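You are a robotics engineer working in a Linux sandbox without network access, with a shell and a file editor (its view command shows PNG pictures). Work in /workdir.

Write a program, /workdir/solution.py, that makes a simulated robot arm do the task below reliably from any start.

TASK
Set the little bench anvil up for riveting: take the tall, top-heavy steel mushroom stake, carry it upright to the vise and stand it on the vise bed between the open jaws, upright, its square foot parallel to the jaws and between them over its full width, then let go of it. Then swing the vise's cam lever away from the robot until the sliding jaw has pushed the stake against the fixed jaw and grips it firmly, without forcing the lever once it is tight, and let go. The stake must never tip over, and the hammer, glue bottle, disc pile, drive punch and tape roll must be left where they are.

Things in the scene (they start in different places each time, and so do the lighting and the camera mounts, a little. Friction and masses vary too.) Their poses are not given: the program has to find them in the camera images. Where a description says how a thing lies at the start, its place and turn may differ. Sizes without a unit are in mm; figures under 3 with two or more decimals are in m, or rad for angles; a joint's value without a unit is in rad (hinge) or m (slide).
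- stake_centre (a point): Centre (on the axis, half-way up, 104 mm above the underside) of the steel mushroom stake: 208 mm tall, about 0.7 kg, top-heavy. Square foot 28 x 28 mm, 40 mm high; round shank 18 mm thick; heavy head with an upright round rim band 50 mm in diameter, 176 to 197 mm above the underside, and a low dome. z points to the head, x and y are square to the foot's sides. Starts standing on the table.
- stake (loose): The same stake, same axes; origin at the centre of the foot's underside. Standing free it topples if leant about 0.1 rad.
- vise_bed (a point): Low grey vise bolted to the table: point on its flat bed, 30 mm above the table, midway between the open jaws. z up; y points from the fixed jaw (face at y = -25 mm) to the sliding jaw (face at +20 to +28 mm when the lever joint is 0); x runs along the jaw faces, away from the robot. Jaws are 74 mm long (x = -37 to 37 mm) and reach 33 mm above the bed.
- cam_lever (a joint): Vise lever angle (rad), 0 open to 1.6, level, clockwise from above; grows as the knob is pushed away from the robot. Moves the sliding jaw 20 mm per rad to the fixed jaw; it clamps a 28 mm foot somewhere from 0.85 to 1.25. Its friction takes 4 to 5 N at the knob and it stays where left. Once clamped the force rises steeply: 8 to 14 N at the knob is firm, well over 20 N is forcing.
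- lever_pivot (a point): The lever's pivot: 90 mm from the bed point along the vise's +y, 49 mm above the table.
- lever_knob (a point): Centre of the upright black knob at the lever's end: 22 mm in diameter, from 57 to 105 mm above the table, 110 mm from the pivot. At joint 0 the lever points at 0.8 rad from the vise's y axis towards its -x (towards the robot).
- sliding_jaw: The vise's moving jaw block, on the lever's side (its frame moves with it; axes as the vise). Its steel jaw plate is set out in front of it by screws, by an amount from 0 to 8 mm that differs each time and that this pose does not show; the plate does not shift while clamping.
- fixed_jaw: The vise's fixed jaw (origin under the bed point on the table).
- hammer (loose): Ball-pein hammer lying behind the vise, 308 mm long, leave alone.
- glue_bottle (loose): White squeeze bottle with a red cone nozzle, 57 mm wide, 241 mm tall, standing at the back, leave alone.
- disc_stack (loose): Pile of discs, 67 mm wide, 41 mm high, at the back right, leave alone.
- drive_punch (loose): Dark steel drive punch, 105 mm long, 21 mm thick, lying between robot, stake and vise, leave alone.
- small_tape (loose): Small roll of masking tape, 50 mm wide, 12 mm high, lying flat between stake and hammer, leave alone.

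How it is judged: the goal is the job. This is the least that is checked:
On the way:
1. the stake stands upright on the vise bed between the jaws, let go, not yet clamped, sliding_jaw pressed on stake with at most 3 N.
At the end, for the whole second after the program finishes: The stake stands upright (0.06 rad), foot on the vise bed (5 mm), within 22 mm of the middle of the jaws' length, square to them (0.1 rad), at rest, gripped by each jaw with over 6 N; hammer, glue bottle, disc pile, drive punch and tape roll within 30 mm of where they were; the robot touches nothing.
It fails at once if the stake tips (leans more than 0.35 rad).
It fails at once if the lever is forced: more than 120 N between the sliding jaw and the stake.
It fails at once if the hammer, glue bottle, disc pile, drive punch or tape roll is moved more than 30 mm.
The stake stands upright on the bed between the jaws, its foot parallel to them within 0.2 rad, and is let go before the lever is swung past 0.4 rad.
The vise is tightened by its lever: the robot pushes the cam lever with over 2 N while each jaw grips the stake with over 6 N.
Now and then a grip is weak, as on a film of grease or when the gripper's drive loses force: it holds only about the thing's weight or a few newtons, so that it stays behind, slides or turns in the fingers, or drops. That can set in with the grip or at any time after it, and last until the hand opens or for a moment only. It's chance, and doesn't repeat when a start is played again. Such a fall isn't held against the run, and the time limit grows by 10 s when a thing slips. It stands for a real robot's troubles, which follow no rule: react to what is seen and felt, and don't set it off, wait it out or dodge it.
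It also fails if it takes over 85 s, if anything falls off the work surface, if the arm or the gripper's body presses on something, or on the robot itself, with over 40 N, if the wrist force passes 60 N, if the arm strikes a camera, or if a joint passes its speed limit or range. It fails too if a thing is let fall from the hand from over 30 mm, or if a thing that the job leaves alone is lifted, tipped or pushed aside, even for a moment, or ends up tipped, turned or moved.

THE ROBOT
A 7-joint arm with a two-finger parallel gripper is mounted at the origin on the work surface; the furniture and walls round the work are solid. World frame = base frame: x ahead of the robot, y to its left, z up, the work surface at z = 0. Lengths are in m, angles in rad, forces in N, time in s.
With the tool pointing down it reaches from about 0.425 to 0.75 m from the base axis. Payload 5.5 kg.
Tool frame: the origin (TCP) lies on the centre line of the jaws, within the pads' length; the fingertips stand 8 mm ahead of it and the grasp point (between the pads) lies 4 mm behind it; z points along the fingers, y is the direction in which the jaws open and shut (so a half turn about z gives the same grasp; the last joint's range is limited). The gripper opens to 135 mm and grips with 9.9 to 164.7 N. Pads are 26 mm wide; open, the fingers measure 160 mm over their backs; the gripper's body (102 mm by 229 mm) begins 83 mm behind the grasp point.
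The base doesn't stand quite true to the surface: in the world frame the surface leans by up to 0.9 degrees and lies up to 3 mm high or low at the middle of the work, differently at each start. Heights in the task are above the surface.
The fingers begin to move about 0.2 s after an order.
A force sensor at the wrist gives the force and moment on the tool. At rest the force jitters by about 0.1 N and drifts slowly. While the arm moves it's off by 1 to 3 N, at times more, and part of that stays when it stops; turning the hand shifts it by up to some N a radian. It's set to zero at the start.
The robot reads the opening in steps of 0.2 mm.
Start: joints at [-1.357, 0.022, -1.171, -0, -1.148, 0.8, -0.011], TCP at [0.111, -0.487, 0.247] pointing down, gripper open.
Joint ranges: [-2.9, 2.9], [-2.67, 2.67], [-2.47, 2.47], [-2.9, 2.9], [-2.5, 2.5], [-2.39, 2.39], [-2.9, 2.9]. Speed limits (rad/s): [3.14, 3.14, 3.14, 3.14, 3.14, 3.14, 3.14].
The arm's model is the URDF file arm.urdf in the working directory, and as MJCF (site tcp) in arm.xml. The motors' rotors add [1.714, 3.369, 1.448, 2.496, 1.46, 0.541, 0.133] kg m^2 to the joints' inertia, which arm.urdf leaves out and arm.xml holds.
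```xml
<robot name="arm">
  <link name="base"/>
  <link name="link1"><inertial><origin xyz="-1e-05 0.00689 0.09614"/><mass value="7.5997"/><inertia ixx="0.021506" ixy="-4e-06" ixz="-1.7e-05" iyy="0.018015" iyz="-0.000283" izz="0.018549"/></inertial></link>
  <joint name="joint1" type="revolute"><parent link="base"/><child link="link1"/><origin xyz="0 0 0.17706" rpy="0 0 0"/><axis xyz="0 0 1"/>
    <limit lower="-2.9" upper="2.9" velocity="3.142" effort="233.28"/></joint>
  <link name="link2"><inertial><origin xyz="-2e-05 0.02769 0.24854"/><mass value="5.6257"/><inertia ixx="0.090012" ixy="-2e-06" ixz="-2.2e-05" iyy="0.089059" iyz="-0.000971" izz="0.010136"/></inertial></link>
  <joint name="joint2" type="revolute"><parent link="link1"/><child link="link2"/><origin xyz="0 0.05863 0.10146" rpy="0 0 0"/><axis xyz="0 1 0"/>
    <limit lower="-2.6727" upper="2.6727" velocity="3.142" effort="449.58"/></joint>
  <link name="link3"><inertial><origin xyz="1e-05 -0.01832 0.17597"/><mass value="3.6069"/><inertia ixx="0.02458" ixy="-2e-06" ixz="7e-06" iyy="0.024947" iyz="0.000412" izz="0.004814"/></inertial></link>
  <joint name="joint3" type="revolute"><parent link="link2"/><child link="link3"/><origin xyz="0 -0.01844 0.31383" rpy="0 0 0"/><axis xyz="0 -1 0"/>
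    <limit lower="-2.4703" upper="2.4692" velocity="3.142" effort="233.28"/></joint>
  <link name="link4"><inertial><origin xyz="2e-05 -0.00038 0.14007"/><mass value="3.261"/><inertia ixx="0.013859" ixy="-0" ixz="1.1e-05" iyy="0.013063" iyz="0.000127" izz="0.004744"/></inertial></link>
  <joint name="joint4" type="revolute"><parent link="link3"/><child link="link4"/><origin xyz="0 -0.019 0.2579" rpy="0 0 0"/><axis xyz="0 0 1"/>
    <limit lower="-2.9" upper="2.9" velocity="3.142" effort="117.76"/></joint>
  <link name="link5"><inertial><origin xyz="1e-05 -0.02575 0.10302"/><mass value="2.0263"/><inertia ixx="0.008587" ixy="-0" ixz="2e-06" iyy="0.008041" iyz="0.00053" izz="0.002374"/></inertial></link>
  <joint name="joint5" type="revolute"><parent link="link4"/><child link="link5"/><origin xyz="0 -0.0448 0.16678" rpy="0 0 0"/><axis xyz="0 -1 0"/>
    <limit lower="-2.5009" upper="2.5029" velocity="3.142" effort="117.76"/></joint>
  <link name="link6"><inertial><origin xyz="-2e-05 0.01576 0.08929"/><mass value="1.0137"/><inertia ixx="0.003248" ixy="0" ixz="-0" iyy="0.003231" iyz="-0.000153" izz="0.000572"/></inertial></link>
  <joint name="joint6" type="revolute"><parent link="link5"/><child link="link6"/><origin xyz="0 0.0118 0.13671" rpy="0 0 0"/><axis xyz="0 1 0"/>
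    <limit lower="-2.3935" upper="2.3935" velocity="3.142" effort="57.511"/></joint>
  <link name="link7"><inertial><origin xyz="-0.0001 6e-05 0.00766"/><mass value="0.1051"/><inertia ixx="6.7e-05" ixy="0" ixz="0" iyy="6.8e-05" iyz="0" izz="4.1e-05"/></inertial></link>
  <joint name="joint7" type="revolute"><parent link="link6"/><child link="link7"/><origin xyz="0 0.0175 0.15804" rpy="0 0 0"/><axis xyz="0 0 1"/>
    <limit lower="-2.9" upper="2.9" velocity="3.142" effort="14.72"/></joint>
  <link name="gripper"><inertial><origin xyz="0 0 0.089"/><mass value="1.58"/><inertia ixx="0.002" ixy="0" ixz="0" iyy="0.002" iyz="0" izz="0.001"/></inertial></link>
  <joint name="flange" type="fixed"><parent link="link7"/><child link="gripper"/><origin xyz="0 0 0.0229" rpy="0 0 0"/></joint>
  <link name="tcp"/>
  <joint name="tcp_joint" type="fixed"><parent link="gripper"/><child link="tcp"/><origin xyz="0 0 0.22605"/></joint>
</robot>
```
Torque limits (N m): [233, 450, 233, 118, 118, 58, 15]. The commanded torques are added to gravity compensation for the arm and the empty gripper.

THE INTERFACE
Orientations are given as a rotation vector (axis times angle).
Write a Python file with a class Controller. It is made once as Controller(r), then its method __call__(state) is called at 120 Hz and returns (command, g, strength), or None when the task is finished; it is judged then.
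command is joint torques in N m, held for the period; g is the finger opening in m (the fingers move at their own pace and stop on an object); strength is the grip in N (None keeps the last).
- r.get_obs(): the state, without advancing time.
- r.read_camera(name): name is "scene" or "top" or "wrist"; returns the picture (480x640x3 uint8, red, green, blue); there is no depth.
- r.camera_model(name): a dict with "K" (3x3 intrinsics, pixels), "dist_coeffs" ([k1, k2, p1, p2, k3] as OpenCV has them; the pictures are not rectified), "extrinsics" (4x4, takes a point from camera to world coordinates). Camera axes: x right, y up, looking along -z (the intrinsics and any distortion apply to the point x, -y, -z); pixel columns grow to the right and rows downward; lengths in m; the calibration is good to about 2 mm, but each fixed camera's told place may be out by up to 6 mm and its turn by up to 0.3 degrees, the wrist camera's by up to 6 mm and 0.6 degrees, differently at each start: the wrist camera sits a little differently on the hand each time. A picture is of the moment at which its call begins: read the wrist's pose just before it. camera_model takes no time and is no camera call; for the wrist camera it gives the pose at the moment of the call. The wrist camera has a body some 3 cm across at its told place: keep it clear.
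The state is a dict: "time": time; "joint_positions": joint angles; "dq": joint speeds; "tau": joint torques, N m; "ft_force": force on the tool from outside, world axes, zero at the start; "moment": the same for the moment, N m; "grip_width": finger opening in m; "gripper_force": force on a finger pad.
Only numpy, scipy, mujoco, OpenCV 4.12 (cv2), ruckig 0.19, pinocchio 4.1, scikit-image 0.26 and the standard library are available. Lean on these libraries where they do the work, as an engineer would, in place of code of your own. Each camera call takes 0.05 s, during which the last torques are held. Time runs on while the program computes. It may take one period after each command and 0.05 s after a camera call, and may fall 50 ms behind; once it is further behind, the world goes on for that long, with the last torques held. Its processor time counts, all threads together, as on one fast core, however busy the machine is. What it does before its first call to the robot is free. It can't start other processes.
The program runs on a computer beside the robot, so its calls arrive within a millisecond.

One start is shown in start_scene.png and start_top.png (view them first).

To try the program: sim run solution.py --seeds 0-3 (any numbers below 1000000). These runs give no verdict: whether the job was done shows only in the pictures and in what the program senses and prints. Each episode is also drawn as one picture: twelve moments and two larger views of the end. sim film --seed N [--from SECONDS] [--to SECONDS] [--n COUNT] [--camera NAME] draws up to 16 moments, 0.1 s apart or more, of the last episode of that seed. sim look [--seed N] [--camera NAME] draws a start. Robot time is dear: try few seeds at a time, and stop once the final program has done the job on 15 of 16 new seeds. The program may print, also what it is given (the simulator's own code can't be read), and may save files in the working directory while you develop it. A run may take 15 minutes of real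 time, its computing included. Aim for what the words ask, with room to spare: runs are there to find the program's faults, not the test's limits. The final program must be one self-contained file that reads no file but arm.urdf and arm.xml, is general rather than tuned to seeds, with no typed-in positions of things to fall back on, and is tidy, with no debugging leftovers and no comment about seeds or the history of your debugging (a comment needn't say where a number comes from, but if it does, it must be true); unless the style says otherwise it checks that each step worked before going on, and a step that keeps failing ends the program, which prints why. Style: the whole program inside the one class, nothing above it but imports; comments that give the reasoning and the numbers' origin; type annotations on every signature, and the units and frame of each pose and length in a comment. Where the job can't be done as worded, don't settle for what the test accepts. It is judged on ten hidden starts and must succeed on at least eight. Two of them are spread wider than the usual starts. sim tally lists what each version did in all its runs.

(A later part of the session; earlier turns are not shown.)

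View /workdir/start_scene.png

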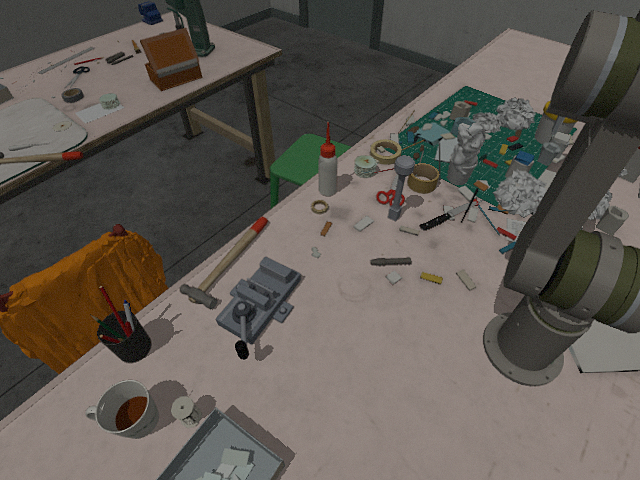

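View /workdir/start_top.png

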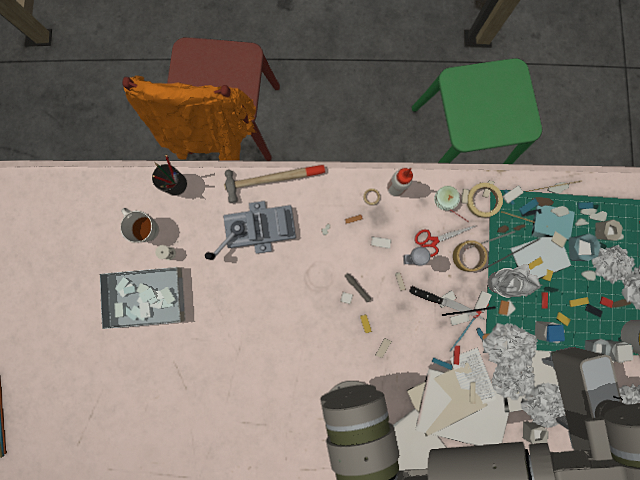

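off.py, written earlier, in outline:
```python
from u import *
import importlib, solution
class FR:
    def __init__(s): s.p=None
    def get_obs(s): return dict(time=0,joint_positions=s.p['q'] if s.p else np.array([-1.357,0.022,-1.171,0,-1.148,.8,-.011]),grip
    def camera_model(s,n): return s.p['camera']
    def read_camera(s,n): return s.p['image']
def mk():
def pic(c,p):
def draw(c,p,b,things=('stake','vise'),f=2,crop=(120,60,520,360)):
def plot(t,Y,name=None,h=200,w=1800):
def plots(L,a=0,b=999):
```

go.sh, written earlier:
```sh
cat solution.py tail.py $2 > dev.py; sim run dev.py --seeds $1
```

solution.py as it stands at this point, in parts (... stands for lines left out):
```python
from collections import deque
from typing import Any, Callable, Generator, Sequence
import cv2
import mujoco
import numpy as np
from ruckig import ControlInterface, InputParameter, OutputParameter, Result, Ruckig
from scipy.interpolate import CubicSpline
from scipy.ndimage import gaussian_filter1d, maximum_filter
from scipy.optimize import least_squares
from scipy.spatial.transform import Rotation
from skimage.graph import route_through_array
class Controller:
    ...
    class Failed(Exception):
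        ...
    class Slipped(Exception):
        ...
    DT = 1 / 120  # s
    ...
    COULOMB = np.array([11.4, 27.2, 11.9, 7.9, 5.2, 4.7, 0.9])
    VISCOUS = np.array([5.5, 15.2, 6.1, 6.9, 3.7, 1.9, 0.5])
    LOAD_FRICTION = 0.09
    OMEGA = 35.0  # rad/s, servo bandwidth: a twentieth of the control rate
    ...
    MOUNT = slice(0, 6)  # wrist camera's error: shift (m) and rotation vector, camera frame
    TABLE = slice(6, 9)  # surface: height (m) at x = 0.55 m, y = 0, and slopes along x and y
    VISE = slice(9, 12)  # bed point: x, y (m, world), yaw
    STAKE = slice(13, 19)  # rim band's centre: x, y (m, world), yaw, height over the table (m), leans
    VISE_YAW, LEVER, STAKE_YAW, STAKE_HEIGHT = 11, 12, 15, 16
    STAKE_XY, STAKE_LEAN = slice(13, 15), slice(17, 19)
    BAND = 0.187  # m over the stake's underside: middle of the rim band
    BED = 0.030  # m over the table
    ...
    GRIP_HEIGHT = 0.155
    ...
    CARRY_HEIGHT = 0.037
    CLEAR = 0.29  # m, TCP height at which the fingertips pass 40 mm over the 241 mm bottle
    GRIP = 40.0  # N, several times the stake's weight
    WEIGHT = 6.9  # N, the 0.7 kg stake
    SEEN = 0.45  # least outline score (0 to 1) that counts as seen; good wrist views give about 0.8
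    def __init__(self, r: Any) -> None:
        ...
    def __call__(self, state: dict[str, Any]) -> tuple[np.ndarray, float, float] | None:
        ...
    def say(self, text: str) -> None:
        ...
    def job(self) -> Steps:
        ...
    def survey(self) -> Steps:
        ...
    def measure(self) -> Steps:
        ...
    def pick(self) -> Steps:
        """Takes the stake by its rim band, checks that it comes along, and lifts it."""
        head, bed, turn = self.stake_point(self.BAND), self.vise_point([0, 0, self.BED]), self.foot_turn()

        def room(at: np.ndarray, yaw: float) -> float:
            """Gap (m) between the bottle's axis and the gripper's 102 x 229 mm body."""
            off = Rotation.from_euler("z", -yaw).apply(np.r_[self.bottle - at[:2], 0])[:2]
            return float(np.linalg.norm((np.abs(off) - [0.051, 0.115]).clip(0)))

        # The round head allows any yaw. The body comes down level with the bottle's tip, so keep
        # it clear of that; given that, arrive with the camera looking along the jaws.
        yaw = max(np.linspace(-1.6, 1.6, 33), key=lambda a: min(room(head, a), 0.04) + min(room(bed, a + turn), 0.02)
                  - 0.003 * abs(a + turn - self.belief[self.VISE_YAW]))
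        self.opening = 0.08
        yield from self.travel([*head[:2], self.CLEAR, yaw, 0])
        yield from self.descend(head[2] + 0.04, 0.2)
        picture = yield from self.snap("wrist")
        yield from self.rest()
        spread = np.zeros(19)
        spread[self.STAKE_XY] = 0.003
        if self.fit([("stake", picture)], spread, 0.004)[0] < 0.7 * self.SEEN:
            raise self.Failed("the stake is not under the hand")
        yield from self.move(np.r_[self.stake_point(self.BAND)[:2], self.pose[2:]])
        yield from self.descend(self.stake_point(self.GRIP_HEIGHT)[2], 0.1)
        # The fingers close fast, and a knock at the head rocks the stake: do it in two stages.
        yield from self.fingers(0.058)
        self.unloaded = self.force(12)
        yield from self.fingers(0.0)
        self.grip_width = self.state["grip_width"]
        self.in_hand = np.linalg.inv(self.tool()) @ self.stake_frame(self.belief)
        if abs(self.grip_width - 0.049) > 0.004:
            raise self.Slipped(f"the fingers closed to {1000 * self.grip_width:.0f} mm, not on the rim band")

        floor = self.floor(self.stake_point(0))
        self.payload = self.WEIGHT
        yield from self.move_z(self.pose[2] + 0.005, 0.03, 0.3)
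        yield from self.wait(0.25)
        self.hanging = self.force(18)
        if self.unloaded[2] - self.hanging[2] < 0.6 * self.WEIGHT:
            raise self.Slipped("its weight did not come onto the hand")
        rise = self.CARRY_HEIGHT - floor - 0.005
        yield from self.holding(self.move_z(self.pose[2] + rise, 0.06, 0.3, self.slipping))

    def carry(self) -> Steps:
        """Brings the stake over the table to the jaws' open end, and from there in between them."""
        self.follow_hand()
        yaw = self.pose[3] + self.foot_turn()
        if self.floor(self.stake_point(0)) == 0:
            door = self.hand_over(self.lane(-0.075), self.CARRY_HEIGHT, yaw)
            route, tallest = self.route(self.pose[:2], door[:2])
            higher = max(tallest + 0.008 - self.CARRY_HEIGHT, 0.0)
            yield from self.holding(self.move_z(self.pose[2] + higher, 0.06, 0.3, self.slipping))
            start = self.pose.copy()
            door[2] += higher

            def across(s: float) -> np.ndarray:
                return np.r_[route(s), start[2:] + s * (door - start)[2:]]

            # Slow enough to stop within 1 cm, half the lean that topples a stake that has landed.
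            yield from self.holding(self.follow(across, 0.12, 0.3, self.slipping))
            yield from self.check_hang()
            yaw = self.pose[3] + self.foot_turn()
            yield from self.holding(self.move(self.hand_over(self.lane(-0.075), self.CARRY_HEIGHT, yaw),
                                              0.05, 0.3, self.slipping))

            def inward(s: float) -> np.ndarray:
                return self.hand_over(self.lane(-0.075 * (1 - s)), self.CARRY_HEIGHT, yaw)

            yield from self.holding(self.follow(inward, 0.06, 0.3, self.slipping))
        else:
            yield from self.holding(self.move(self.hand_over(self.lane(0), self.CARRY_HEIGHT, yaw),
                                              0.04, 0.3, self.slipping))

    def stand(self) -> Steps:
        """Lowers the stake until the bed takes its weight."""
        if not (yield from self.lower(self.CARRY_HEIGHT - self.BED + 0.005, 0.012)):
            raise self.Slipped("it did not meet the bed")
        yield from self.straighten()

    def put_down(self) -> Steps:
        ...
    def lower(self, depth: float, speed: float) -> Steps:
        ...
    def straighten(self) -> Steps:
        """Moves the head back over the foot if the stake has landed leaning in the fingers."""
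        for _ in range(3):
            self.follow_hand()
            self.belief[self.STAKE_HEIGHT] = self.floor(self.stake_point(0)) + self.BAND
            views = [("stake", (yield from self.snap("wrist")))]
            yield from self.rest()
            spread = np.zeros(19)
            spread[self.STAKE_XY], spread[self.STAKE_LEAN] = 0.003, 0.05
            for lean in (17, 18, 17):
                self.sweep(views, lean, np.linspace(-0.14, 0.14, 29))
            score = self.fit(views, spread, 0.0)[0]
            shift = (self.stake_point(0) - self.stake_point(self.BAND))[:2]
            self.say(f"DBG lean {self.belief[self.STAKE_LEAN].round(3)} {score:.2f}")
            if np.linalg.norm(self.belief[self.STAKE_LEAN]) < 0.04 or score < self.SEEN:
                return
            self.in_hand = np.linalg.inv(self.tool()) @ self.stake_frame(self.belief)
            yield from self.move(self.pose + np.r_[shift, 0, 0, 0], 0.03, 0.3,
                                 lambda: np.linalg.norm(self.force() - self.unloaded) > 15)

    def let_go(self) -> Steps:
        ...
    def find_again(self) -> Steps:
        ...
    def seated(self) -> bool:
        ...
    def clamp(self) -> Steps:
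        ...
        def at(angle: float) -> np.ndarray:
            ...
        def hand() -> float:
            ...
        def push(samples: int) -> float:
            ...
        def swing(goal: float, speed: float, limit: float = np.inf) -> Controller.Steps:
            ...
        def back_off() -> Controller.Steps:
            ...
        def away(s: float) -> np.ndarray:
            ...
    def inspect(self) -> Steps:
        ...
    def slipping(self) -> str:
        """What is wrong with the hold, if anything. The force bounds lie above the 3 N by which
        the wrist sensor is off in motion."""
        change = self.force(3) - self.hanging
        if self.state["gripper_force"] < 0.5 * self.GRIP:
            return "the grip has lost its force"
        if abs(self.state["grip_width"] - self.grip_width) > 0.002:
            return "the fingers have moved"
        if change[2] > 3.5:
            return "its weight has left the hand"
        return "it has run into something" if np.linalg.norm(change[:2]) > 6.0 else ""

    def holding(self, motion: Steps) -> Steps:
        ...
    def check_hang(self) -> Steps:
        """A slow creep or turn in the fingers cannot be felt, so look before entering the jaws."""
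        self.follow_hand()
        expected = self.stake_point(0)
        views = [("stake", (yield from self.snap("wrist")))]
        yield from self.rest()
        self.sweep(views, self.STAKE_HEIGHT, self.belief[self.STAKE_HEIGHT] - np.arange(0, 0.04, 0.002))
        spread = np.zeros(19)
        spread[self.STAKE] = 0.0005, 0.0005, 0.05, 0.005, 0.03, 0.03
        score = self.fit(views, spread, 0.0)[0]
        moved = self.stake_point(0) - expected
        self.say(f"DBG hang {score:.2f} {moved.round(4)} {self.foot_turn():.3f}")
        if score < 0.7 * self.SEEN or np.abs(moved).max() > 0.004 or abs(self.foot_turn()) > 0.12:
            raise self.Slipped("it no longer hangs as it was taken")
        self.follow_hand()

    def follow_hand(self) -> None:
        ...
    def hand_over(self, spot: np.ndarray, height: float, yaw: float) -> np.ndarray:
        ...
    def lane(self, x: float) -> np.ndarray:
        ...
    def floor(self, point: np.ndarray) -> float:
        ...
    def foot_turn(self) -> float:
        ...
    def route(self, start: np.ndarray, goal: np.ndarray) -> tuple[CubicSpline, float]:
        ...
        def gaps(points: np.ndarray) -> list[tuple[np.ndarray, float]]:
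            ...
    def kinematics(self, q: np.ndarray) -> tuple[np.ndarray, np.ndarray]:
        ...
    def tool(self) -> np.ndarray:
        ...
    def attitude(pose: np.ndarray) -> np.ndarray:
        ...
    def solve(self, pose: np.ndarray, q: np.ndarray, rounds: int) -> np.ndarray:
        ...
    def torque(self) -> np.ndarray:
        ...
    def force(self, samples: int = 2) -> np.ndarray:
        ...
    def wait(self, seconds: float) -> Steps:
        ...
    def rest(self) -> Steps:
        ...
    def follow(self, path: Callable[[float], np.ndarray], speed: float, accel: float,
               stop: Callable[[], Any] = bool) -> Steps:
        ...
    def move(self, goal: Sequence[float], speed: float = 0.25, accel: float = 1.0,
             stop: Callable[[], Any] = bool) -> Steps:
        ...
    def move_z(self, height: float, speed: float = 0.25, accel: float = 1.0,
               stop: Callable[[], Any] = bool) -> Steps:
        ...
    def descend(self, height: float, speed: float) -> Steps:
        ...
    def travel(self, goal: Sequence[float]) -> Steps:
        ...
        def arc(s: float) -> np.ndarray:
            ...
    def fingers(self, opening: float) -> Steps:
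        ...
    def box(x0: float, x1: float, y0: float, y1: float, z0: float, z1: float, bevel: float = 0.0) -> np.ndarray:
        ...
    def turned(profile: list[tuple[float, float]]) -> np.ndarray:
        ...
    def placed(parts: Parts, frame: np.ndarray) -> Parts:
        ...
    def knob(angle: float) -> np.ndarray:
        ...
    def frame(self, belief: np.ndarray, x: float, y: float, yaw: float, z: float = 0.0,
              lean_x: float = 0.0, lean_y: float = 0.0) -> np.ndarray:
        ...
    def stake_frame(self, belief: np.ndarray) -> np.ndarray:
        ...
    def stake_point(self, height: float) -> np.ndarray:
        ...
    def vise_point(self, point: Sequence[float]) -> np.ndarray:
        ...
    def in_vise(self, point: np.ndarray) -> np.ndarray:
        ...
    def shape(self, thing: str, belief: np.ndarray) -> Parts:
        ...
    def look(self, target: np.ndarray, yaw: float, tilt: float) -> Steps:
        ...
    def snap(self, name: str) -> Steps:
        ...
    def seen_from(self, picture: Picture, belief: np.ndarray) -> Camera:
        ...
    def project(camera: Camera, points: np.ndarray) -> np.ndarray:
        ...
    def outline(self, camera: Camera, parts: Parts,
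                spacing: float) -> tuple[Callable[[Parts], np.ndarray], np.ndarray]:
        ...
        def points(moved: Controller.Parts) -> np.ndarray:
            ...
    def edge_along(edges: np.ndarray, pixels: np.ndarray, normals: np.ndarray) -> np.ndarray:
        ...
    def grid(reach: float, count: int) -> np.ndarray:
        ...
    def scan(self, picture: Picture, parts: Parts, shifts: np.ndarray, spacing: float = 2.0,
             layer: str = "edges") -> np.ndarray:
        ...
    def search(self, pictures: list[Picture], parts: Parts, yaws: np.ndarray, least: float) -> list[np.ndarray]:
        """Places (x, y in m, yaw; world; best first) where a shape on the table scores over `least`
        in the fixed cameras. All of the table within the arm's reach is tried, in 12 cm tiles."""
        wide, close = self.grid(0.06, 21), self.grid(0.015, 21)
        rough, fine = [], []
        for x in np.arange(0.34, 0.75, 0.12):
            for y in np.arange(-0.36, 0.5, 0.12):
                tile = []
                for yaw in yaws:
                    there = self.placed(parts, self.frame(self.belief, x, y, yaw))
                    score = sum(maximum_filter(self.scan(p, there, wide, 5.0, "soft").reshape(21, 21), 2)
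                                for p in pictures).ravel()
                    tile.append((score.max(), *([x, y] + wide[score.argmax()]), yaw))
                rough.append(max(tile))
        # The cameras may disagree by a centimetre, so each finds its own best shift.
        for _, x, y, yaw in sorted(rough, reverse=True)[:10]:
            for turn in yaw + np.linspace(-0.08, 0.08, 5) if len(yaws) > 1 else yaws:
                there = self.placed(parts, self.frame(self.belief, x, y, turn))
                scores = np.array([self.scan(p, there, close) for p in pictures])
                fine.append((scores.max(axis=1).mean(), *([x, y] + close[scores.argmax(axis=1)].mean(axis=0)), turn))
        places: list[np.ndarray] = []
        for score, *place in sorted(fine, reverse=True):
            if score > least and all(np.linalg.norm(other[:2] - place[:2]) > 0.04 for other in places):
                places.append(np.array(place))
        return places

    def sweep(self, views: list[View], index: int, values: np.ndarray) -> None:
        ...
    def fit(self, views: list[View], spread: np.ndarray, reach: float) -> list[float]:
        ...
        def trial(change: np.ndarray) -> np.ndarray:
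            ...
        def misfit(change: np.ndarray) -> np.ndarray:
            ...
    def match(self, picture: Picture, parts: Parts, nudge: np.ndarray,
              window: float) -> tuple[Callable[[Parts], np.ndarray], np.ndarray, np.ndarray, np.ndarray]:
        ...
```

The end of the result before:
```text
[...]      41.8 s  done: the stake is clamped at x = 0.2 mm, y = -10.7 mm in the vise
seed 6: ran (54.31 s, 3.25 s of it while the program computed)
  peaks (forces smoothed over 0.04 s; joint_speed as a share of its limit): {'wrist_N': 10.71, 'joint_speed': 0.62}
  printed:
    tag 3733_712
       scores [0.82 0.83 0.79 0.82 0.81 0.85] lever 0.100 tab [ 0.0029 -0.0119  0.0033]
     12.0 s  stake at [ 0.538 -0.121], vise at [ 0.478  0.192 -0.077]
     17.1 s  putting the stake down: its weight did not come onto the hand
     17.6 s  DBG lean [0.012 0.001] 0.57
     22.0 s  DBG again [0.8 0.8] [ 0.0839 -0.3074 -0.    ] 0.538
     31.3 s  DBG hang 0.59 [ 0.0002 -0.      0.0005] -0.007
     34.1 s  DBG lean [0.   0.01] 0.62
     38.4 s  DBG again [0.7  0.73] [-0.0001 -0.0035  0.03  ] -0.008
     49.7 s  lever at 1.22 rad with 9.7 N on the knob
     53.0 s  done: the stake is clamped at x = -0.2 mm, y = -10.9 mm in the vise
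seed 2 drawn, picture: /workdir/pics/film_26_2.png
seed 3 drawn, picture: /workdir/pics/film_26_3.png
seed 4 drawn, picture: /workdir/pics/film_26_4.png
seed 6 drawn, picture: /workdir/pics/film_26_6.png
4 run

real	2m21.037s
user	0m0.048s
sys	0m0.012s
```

```bash
cd /workdir; python -c "
from off import *
ims=[]
for t in ('3562_729','3733_712','3542_812'):
  P,L,_=load(t); L=L[(L[:,0]>14)&(L[:,0]<(30 if t!='3542_812' else 24))]; tt=L[:,0]
  ims+=[plot(tt,L[:,8],'z'),plot(tt,L[:,9:12],'F'),plot(tt,np.c_[L[:,16],L[:,15]*1000],'gf,w')]
save('b.png',np.vstack(ims))
c=mk();ims=[]
for t in ('3562_729','3542_812'):
  P,L,_=load(t)
  ims+=[draw(c,p,p['after'],('stake',),3,(220,160,420,350)) for p in P[8:] if 'after' in p][-5:-2]
save('a.png',grid(ims,3))
"
```

View /workdir/b.png

View /workdir/a.png

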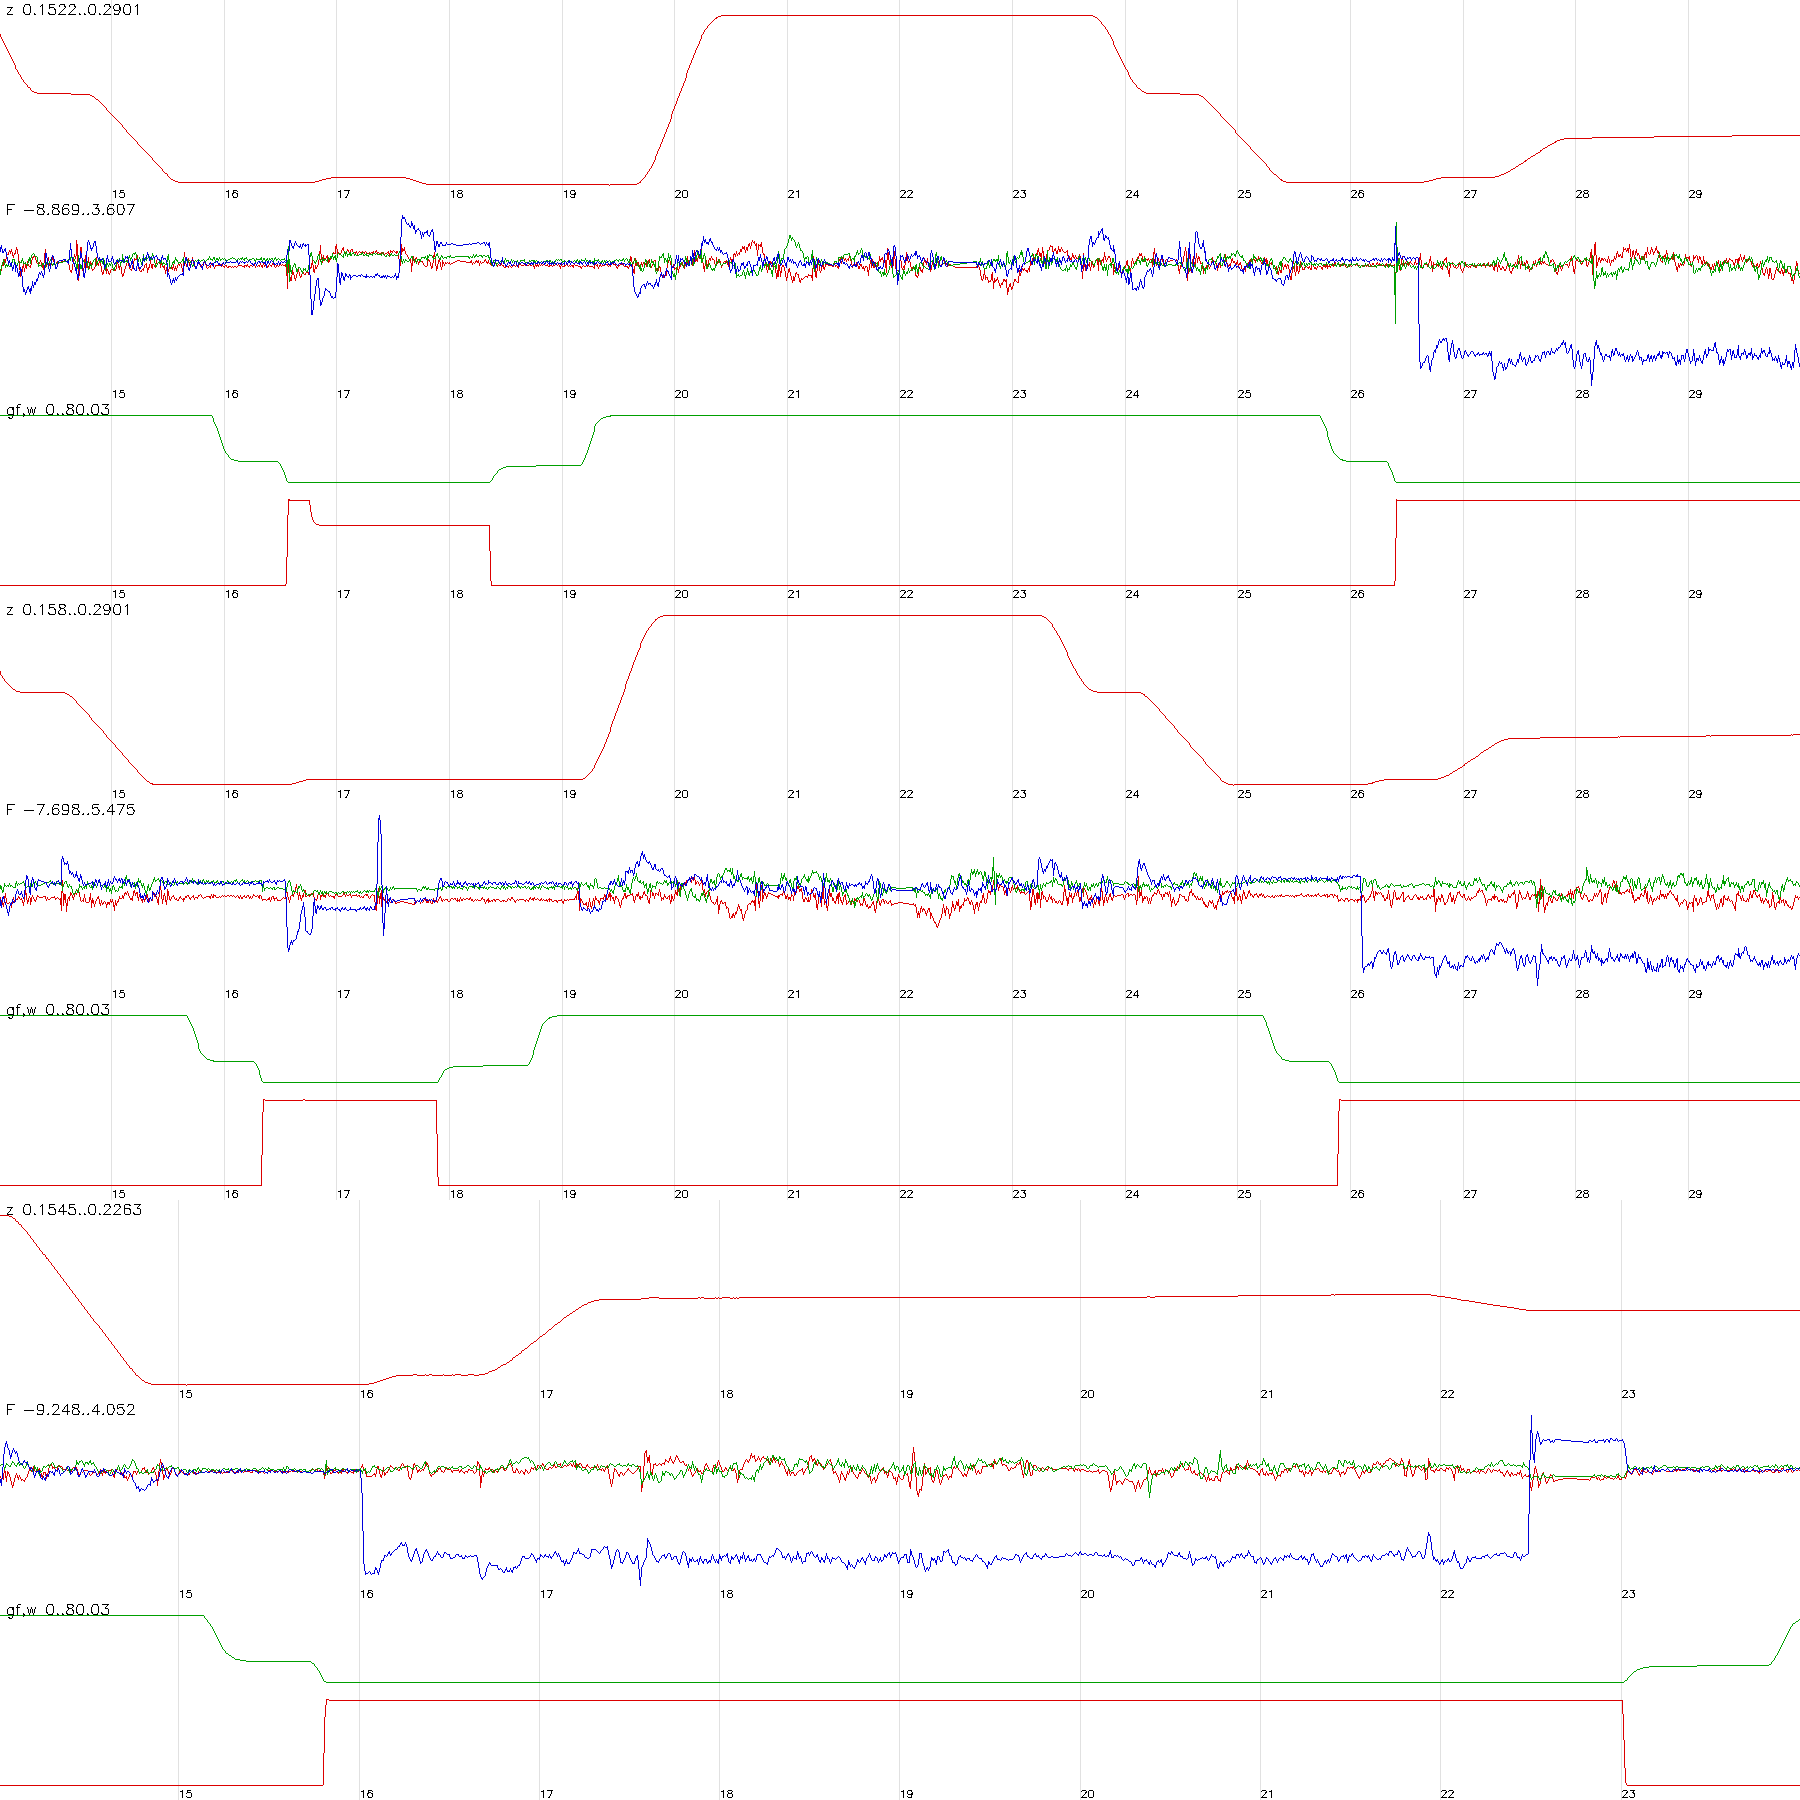

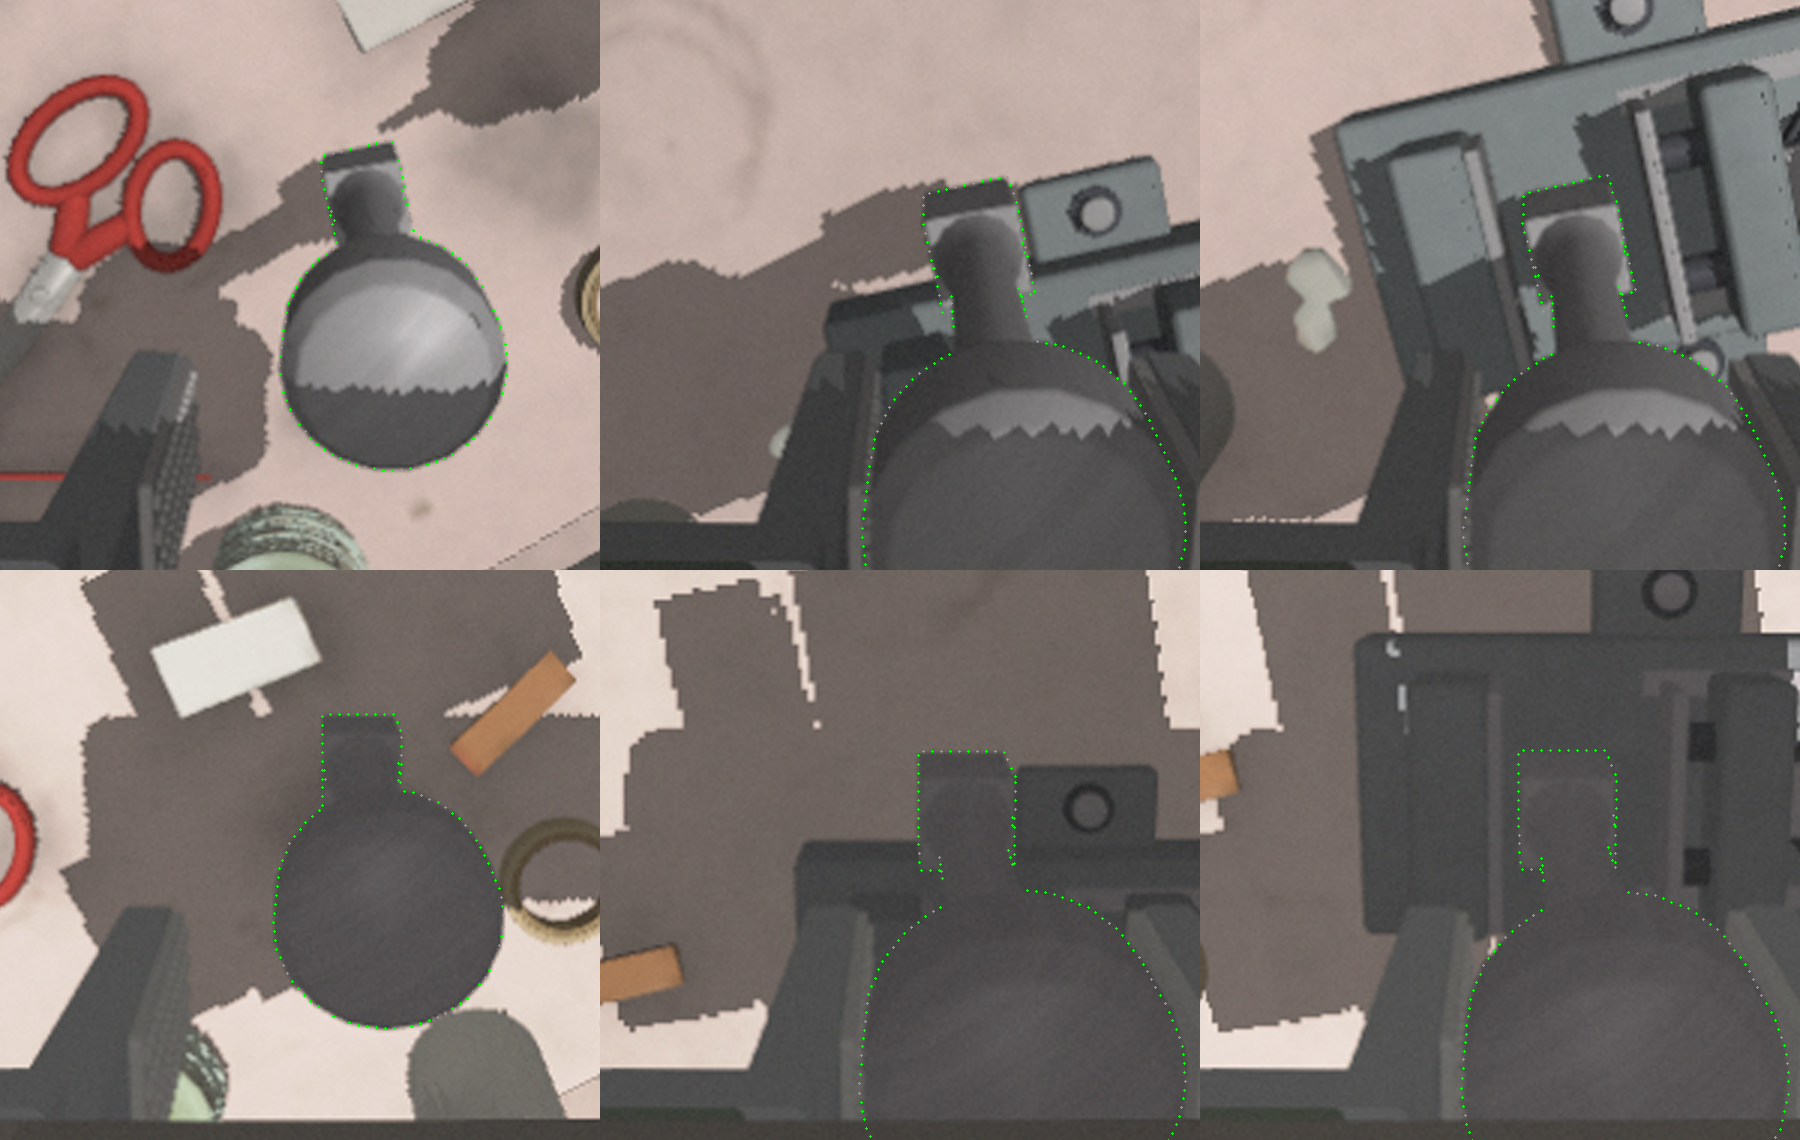

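```bash
cd /workdir; cat > ed.py <<'E'
s=open('solution.py').read()
def rep(a,b):
    global s
    assert s.count(a)==1,a
    s=s.replace(a,b)
def done(): open('solution.py','w').write(s)
E
python - <<'E'
from ed import *
rep('< 0.5 * self.GRIP','< 0.85 * self.GRIP')
rep('''< 0.6 * self.WEIGHT:
''','''< 0.6 * self.WEIGHT:
            self.hanging = self.unloaded - [0, 0, self.WEIGHT]
''')
rep('''        if score < 0.7 * self.SEEN or np.abs(moved).max() > 0.004 or abs(self.foot_turn()) > 0.12:
            raise self.Slipped("it no longer hangs as it was taken")
        self.follow_hand()
''','''        # From here the head is seen against the equally grey vise, so half the usual score will do.
        if score < 0.5 * self.SEEN or np.linalg.norm(moved[:2]) > 0.008 or moved[2] < -0.004:
            raise self.Slipped("it no longer hangs as it was taken")
        self.in_hand = np.linalg.inv(self.tool()) @ self.stake_frame(self.belief)
''')
rep("self.follow(inward, 0.06, 0.3, self.slipping)","self.follow(inward, 0.08, 0.6, self.slipping)")
rep("self.lower(self.CARRY_HEIGHT - self.BED + 0.005, 0.012)","self.lower(self.CARRY_HEIGHT - self.BED + 0.006, 0.012)")
done()
E
time sh go.sh 20-27
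```

```text
seed 20: ran (53.15 s, 3.08 s of it while the program computed)
  peaks (forces smoothed over 0.04 s; joint_speed as a share of its limit): {'wrist_N': 10.63, 'joint_speed': 0.62}
  printed:
    tag 3677_1135
       scores [0.67 0.75 0.74 0.7  0.65 0.67] lever 0.115 tab [ 0.0037  0.0087 -0.0101]
     11.2 s  stake at [ 0.575 -0.039], vise at [ 0.468  0.076 -0.072]
     16.6 s  putting the stake down: its weight did not come onto the hand
     17.1 s  DBG lean [0.002 0.005] 0.45
     21.4 s  DBG again [0.68 0.67] [ 0.115  -0.1063 -0.    ] 0.153
     30.7 s  DBG hang 0.49 [-0.0005  0.      0.0004] -0.008
     33.2 s  DBG lean [-0.043 -0.001] 0.45
     37.6 s  DBG again [0.64 0.66] [ 0.0001 -0.0036  0.03  ] 0.013
     48.6 s  lever at 1.21 rad with 9.5 N on the knob
     51.9 s  done: the stake is clamped at x = -0.0 mm, y = -11.1 mm in the vise
seed 21: ran (43.01 s, 2.4 s of it while the program computed)
  peaks (forces smoothed over 0.04 s; joint_speed as a share of its limit): {'wrist_N': 11.66, 'joint_speed': 0.62}
  printed:
    tag 3920_926
       scores [0.79 0.75 0.78 0.81 0.89 0.79] lever 0.141 tab [ 0.0021 -0.013  -0.0048]
     10.9 s  stake at [ 0.526 -0.12 ], vise at [ 0.462  0.152 -0.248]
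     21.6 s  DBG hang 0.53 [ 0.0006 -0.0002 -0.0004] -0.000
     24.1 s  DBG lean [-0.007  0.008] 0.54
     28.8 s  DBG again [0.77 0.66] [-0.0006 -0.0033  0.03  ] 0.010
     38.4 s  lever at 1.01 rad with 11.0 N on the knob
     41.7 s  done: the stake is clamped at x = -0.4 mm, y = -10.6 mm in the vise
seed 22: ran (44.5 s, 4.03 s of it while the program computed)
  peaks (forces smoothed over 0.04 s; joint_speed as a share of its limit): {'wrist_N': 12.27, 'joint_speed': 0.62}
  printed:
    tag 3849_922
       scores [0.8  0.82 0.79 0.8  0.75 0.76] lever 0.005 tab [ 0.0004 -0.0081 -0.0022]
     12.3 s  stake at [ 0.545 -0.005], vise at [0.537 0.124 0.091]
     22.8 s  DBG hang 0.46 [ 0.0005 -0.0007  0.0006] -0.016
     25.4 s  DBG lean [ 0. -0.] 0.45
     29.6 s  DBG again [0.7  0.61] [-0.001  -0.0015  0.03  ] -0.013
     40.1 s  lever at 1.06 rad with 10.2 N on the knob
     43.2 s  done: the stake is clamped at x = -0.8 mm, y = -10.7 mm in the vise
seed 23: ran (44.66 s, 2.56 s of it while the program computed)
  peaks (forces smoothed over 0.04 s; joint_speed as a share of its limit): {'wrist_N': 11.16, 'joint_speed': 0.62}
  printed:
    tag 3497_1055
       scores [0.68 0.79 0.79 0.78 0.76 0.69] lever 0.105 tab [ 0.0043  0.0055 -0.0083]
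     11.6 s  stake at [ 0.602 -0.107], vise at [ 0.456  0.121 -0.235]
     22.6 s  DBG hang 0.45 [ 0.0002  0.0003 -0.0002] 0.009
     25.1 s  DBG lean [0.    0.007] 0.36
     29.8 s  DBG again [0.72 0.66] [-0.0002 -0.0036  0.03  ] 0.018
     40.1 s  lever at 1.08 rad with 10.0 N on the knob
     43.4 s  done: the stake is clamped at x = -0.1 mm, y = -10.6 mm in the vise
seed 24: ran (42.44 s, 2.45 s of it while the program computed)
  peaks (forces smoothed over 0.04 s; joint_speed as a share of its limit): {'wrist_N': 13.46, 'joint_speed': 0.62}
  printed:
    tag 3593_766
       scores [0.79 0.82 0.76 0.79 0.74 0.86] lever 0.114 tab [0.0016 0.0094 0.0146]
     11.4 s  stake at [ 0.598 -0.179], vise at [0.449 0.034 0.008]
     21.0 s  DBG hang 0.55 [ 0.0007 -0.     -0.0005] 0.024
     23.8 s  DBG lean [0.014 0.014] 0.49
     28.7 s  DBG again [0.7  0.73] [-0.0003 -0.0034  0.03  ] 0.028
     38.1 s  lever at 0.96 rad with 11.1 N on the knob
     41.1 s  done: the stake is clamped at x = -0.3 mm, y = -10.8 mm in the vise
seed 25: ran (42.97 s, 2.6 s of it while the program computed)
  peaks (forces smoothed over 0.04 s; joint_speed as a share of its limit): {'wrist_N': 12.09, 'joint_speed': 0.62}
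  printed:
    tag 3719_1112
       scores [0.74 0.78 0.74 0.74 0.78 0.8 ] lever 0.016 tab [ 0.0025 -0.0124 -0.0037]
     10.9 s  stake at [ 0.513 -0.159], vise at [ 0.603  0.021 -0.077]
     20.2 s  DBG hang 0.51 [-0.0004 -0.0002  0.0005] -0.013
     22.7 s  DBG lean [0.001 0.002] 0.54
     27.0 s  DBG again [0.62 0.66] [-0.0004 -0.0019  0.03  ] -0.005
     38.5 s  lever at 1.19 rad with 10.5 N on the knob
     41.7 s  done: the stake is clamped at x = -0.2 mm, y = -10.9 mm in the vise
seed 26: ran (43.32 s, 2.86 s of it while the program computed)
  peaks (forces smoothed over 0.04 s; joint_speed as a share of its limit): {'wrist_N': 12.18, 'joint_speed': 0.62}
  printed:
    tag 3563_785
       scores [0.79 0.84 0.81 0.81 0.82 0.72] lever 0.083 tab [-0.0003 -0.0041 -0.0033]
     11.6 s  stake at [ 0.573 -0.048], vise at [0.455 0.117 0.123]
     20.9 s  DBG hang 0.56 [ 0.0004  0.0003 -0.0003] 0.002
     23.3 s  DBG lean [-0.004  0.003] 0.48
     27.6 s  DBG again [0.75 0.68] [-0.0008 -0.003   0.03  ] 0.012
     38.8 s  lever at 1.20 rad with 10.5 N on the knob
     42.0 s  done: the stake is clamped at x = -0.8 mm, y = -10.5 mm in the vise
seed 27: ran (40.51 s, 2.23 s of it while the program computed)
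  peaks (forces smoothed over 0.04 s; joint_speed as a share of its limit): {'wrist_N': 14.87, 'joint_speed': 0.59}
  printed:
    tag 3486_774
       scores [0.84 0.79 0.8  0.85 0.72 0.83] lever 0.043 tab [0.0019 0.0089 0.0109]
     10.9 s  stake at [ 0.433 -0.028], vise at [ 0.515  0.13  -0.105]
     19.3 s  DBG hang 0.48 [ 0.0007 -0.0007 -0.0005] -0.009
     21.9 s  DBG lean [-0.046  0.004] 0.48
     22.4 s  DBG lean [-0.021  0.004] 0.48
     26.8 s  DBG again [0.7  0.57] [ 0.0006 -0.0023  0.03  ] 0.012
     36.1 s  lever at 0.90 rad with 10.9 N on the knob
     39.2 s  done: the stake is clamped at x = 0.1 mm, y = -10.8 mm in the vise
seed 20 drawn, picture: /workdir/pics/film_34_20.png
seed 21 drawn, picture: /workdir/pics/film_34_21.png
seed 22 drawn, picture: /workdir/pics/film_34_22.png
seed 23 drawn, picture: /workdir/pics/film_34_23.png
seed 24 drawn, picture: /workdir/pics/film_34_24.png
seed 25 drawn, picture: /workdir/pics/film_34_25.png
seed 26 drawn, picture: /workdir/pics/film_34_26.png
seed 27 drawn, picture: /workdir/pics/film_34_27.png
8 run

real	3m43.663s
user	0m0.047s
sys	0m0.010s
```

```bash
cd /workdir; python - <<'E'
from ed import *
rep('''            raise self.Slipped("it did not meet the bed")
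        yield from self.straighten()
''','''            raise self.Slipped("it did not meet the bed")
''')
rep('''            if np.linalg.norm(self.belief[self.STAKE_LEAN]) < 0.04 or score < self.SEEN:''',
'''            # Up to 0.055 rad, about half of what topples it, the stake rocks back by itself.
            if np.linalg.norm(self.belief[self.STAKE_LEAN]) < 0.055 or score < 0.7 * self.SEEN:''')
done()
E
cat > inj.py <<'E'


Dev = Controller
class Controller(Dev):
    """Dev only: slackens the fingers mid-carry so the stake falls between the pads."""
    CARRY_HEIGHT = 0.028
    t0=None; over=False
    def check_hang(s):
        yield from super().check_hang()
    def put_down(s):
        s.CARRY_HEIGHT=0.037
        yield from super().put_down()
    def let_go(s):
        s.over=True; s.CARRY_HEIGHT=0.037
        yield from super().let_go()
    def route(s,*a):
        o=super().route(*a)
        if s.t0 is None: s.t0=s.state['time']+1.3
        return o[0],(0 if not s.over else o[1])
    def __call__(s,st):
        o=super().__call__(st)
        if o and s.t0 and not s.over and st['time']>s.t0: return o[0],0.0505,o[2]
        return o
E
time sh go.sh 21,23,26 inj.py
```

```text
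seed 21: ran (53.87 s, 2.89 s of it while the program computed)
  peaks (forces smoothed over 0.04 s; joint_speed as a share of its limit): {'wrist_N': 11.23, 'joint_speed': 0.62}
  printed:
    tag 3920_926
       scores [0.79 0.75 0.78 0.81 0.89 0.78] lever 0.140 tab [ 0.0021 -0.0132 -0.005 ]
     11.8 s  stake at [ 0.526 -0.12 ], vise at [ 0.462  0.152 -0.248]
     19.0 s  putting the stake down: the grip has lost its force
     19.3 s  DBG lean [ 0.03  -0.023] 0.64
     24.1 s  DBG again [0.82 0.87] [-0.0293 -0.2593 -0.    ] 0.531
     33.0 s  DBG hang 0.58 [ 0.0007 -0.0005 -0.0007] -0.020
     39.7 s  DBG again [0.78 0.67] [-0.0007 -0.0036  0.03  ] 0.018
     49.3 s  lever at 1.00 rad with 9.9 N on the knob
     52.6 s  done: the stake is clamped at x = -0.6 mm, y = -10.7 mm in the vise
seed 23: ran (54.34 s, 2.44 s of it while the program computed)
  peaks (forces smoothed over 0.04 s; joint_speed as a share of its limit): {'wrist_N': 11.12, 'joint_speed': 0.62}
  printed:
    tag 3497_1055
       scores [0.67 0.79 0.79 0.77 0.76 0.69] lever 0.105 tab [ 0.0043  0.0054 -0.0084]
     11.2 s  stake at [ 0.602 -0.107], vise at [ 0.456  0.121 -0.235]
     18.8 s  putting the stake down: the grip has lost its force
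     19.1 s  DBG lean [0.039 0.016] 0.63
     23.9 s  DBG again [0.76 0.8 ] [ 0.0431 -0.2317 -0.    ] 0.284
     33.0 s  DBG hang 0.47 [0.     0.0001 0.0007] -0.011
     39.5 s  DBG again [0.73 0.67] [-0.     -0.0035  0.03  ] 0.028
     49.8 s  lever at 1.08 rad with 10.3 N on the knob
     53.0 s  done: the stake is clamped at x = 0.1 mm, y = -10.6 mm in the vise
seed 26: ran (54.5 s, 3.84 s of it while the program computed)
  peaks (forces smoothed over 0.04 s; joint_speed as a share of its limit): {'wrist_N': 12.39, 'joint_speed': 0.62}
  printed:
    tag 3563_785
       scores [0.79 0.84 0.81 0.81 0.82 0.73] lever 0.083 tab [-0.0003 -0.0042 -0.0033]
     12.7 s  stake at [ 0.573 -0.048], vise at [0.455 0.117 0.123]
     20.2 s  putting the stake down: the grip has lost its force
     20.5 s  DBG lean [ 0.029 -0.001] 0.49
     24.8 s  DBG again [0.88 0.8 ] [-0.0497 -0.1297 -0.    ] 0.287
     32.1 s  DBG hang 0.48 [ 0.0006 -0.0003 -0.0007] -0.007
     38.8 s  DBG again [0.74 0.67] [-0.001 -0.003  0.03 ] 0.003
     50.0 s  lever at 1.20 rad with 10.5 N on the knob
     53.2 s  done: the stake is clamped at x = -0.9 mm, y = -10.6 mm in the vise
seed 21 drawn, picture: /workdir/pics/film_37_21.png
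seed 23 drawn, picture: /workdir/pics/film_37_23.png
seed 26 drawn, picture: /workdir/pics/film_37_26.png
3 run

real	1m55.298s
user	0m0.036s
sys	0m0.018s
```

```bash
cd /workdir; sed 's/            if score > least and all/            self.sc=getattr(self,"sc",[]); self.sc+=[(round(float(score),2))]*all(np.linalg.norm(o[:2] - place[:2]) > 0.04 for o in places)\n            if score > least and all/' solution.py > sol_m.py; cat > t4.py <<'E'
from off import *
import glob, sol_m
S=[]
for f in sorted(glob.glob('d/s*.pkl')):
    P,_,_=load(f[3:-4]); c=sol_m.Controller(FR()); pp=[pic(c,p) for p in P[:2]]; out=[]
    for parts,y in ((c.stake_parts,np.zeros(1)),(c.bottle_parts,np.zeros(1)),(c.vise_parts+[c.knob_part+c.knob(.06)],np.arange(-.8,.81,.1))):
        c.sc=[]; m=c.search(pp,parts,y,0.0); out.append(c.sc[:2])
    c.belief=P[2]['belief'].copy(); w=pic(c,P[2]); a=c.scan(w,c.shape('stake',c.belief),c.grid(.025,41),3.).max()
    c.belief[13:15]=c.search(pp,c.bottle_parts,np.zeros(1),0)[0][:2]; b=c.scan(w,c.shape('stake',c.belief),c.grid(.025,41),3.).max()
    print(f,out,'wrist true %.2f at bottle %.2f'%(a,b))
E
OMP_NUM_THREADS=1 python t4.py
```

```text
d/s3486_774.pkl [[0.74, 0.37], [0.76, 0.42], [0.79, 0.32]] wrist true 0.71 at bottle 0.22
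d/s3497_1055.pkl [[0.55, 0.32], [0.62, 0.4], [0.71, 0.32]] wrist true 0.51 at bottle 0.19
d/s3542_812.pkl [[0.68, 0.29], [0.62, 0.49], [0.8, 0.26]] wrist true 0.63 at bottle 0.15
d/s3562_729.pkl [[0.57, 0.38], [0.67, 0.41], [0.75, 0.27]] wrist true 0.60 at bottle 0.20
d/s3563_785.pkl [[0.55, 0.36], [0.65, 0.42], [0.76, 0.27]] wrist true 0.63 at bottle 0.21
d/s3593_766.pkl [[0.6, 0.38], [0.7, 0.37], [0.69, 0.25]] wrist true 0.60 at bottle 0.20
d/s3677_1135.pkl [[0.57, 0.31], [0.51, 0.42], [0.73, 0.28]] wrist true 0.60 at bottle 0.18
d/s3719_1112.pkl [[0.59, 0.32], [0.67, 0.38], [0.66, 0.26]] wrist true 0.58 at bottle 0.22
d/s3733_712.pkl [[0.68, 0.35], [0.65, 0.39], [0.73, 0.28]] wrist true 0.64 at bottle 0.13
d/s3849_922.pkl [[0.58, 0.35], [0.6, 0.39], [0.71, 0.29]] wrist true 0.60 at bottle 0.22
d/s3881_971.pkl [[0.6, 0.39], [0.79, 0.4], [0.66, 0.29]] wrist true 0.62 at bottle 0.16
d/s3920_926.pkl [[0.62, 0.34], [0.79, 0.4], [0.66, 0.29]] wrist true 0.62 at bottle 0.16
```

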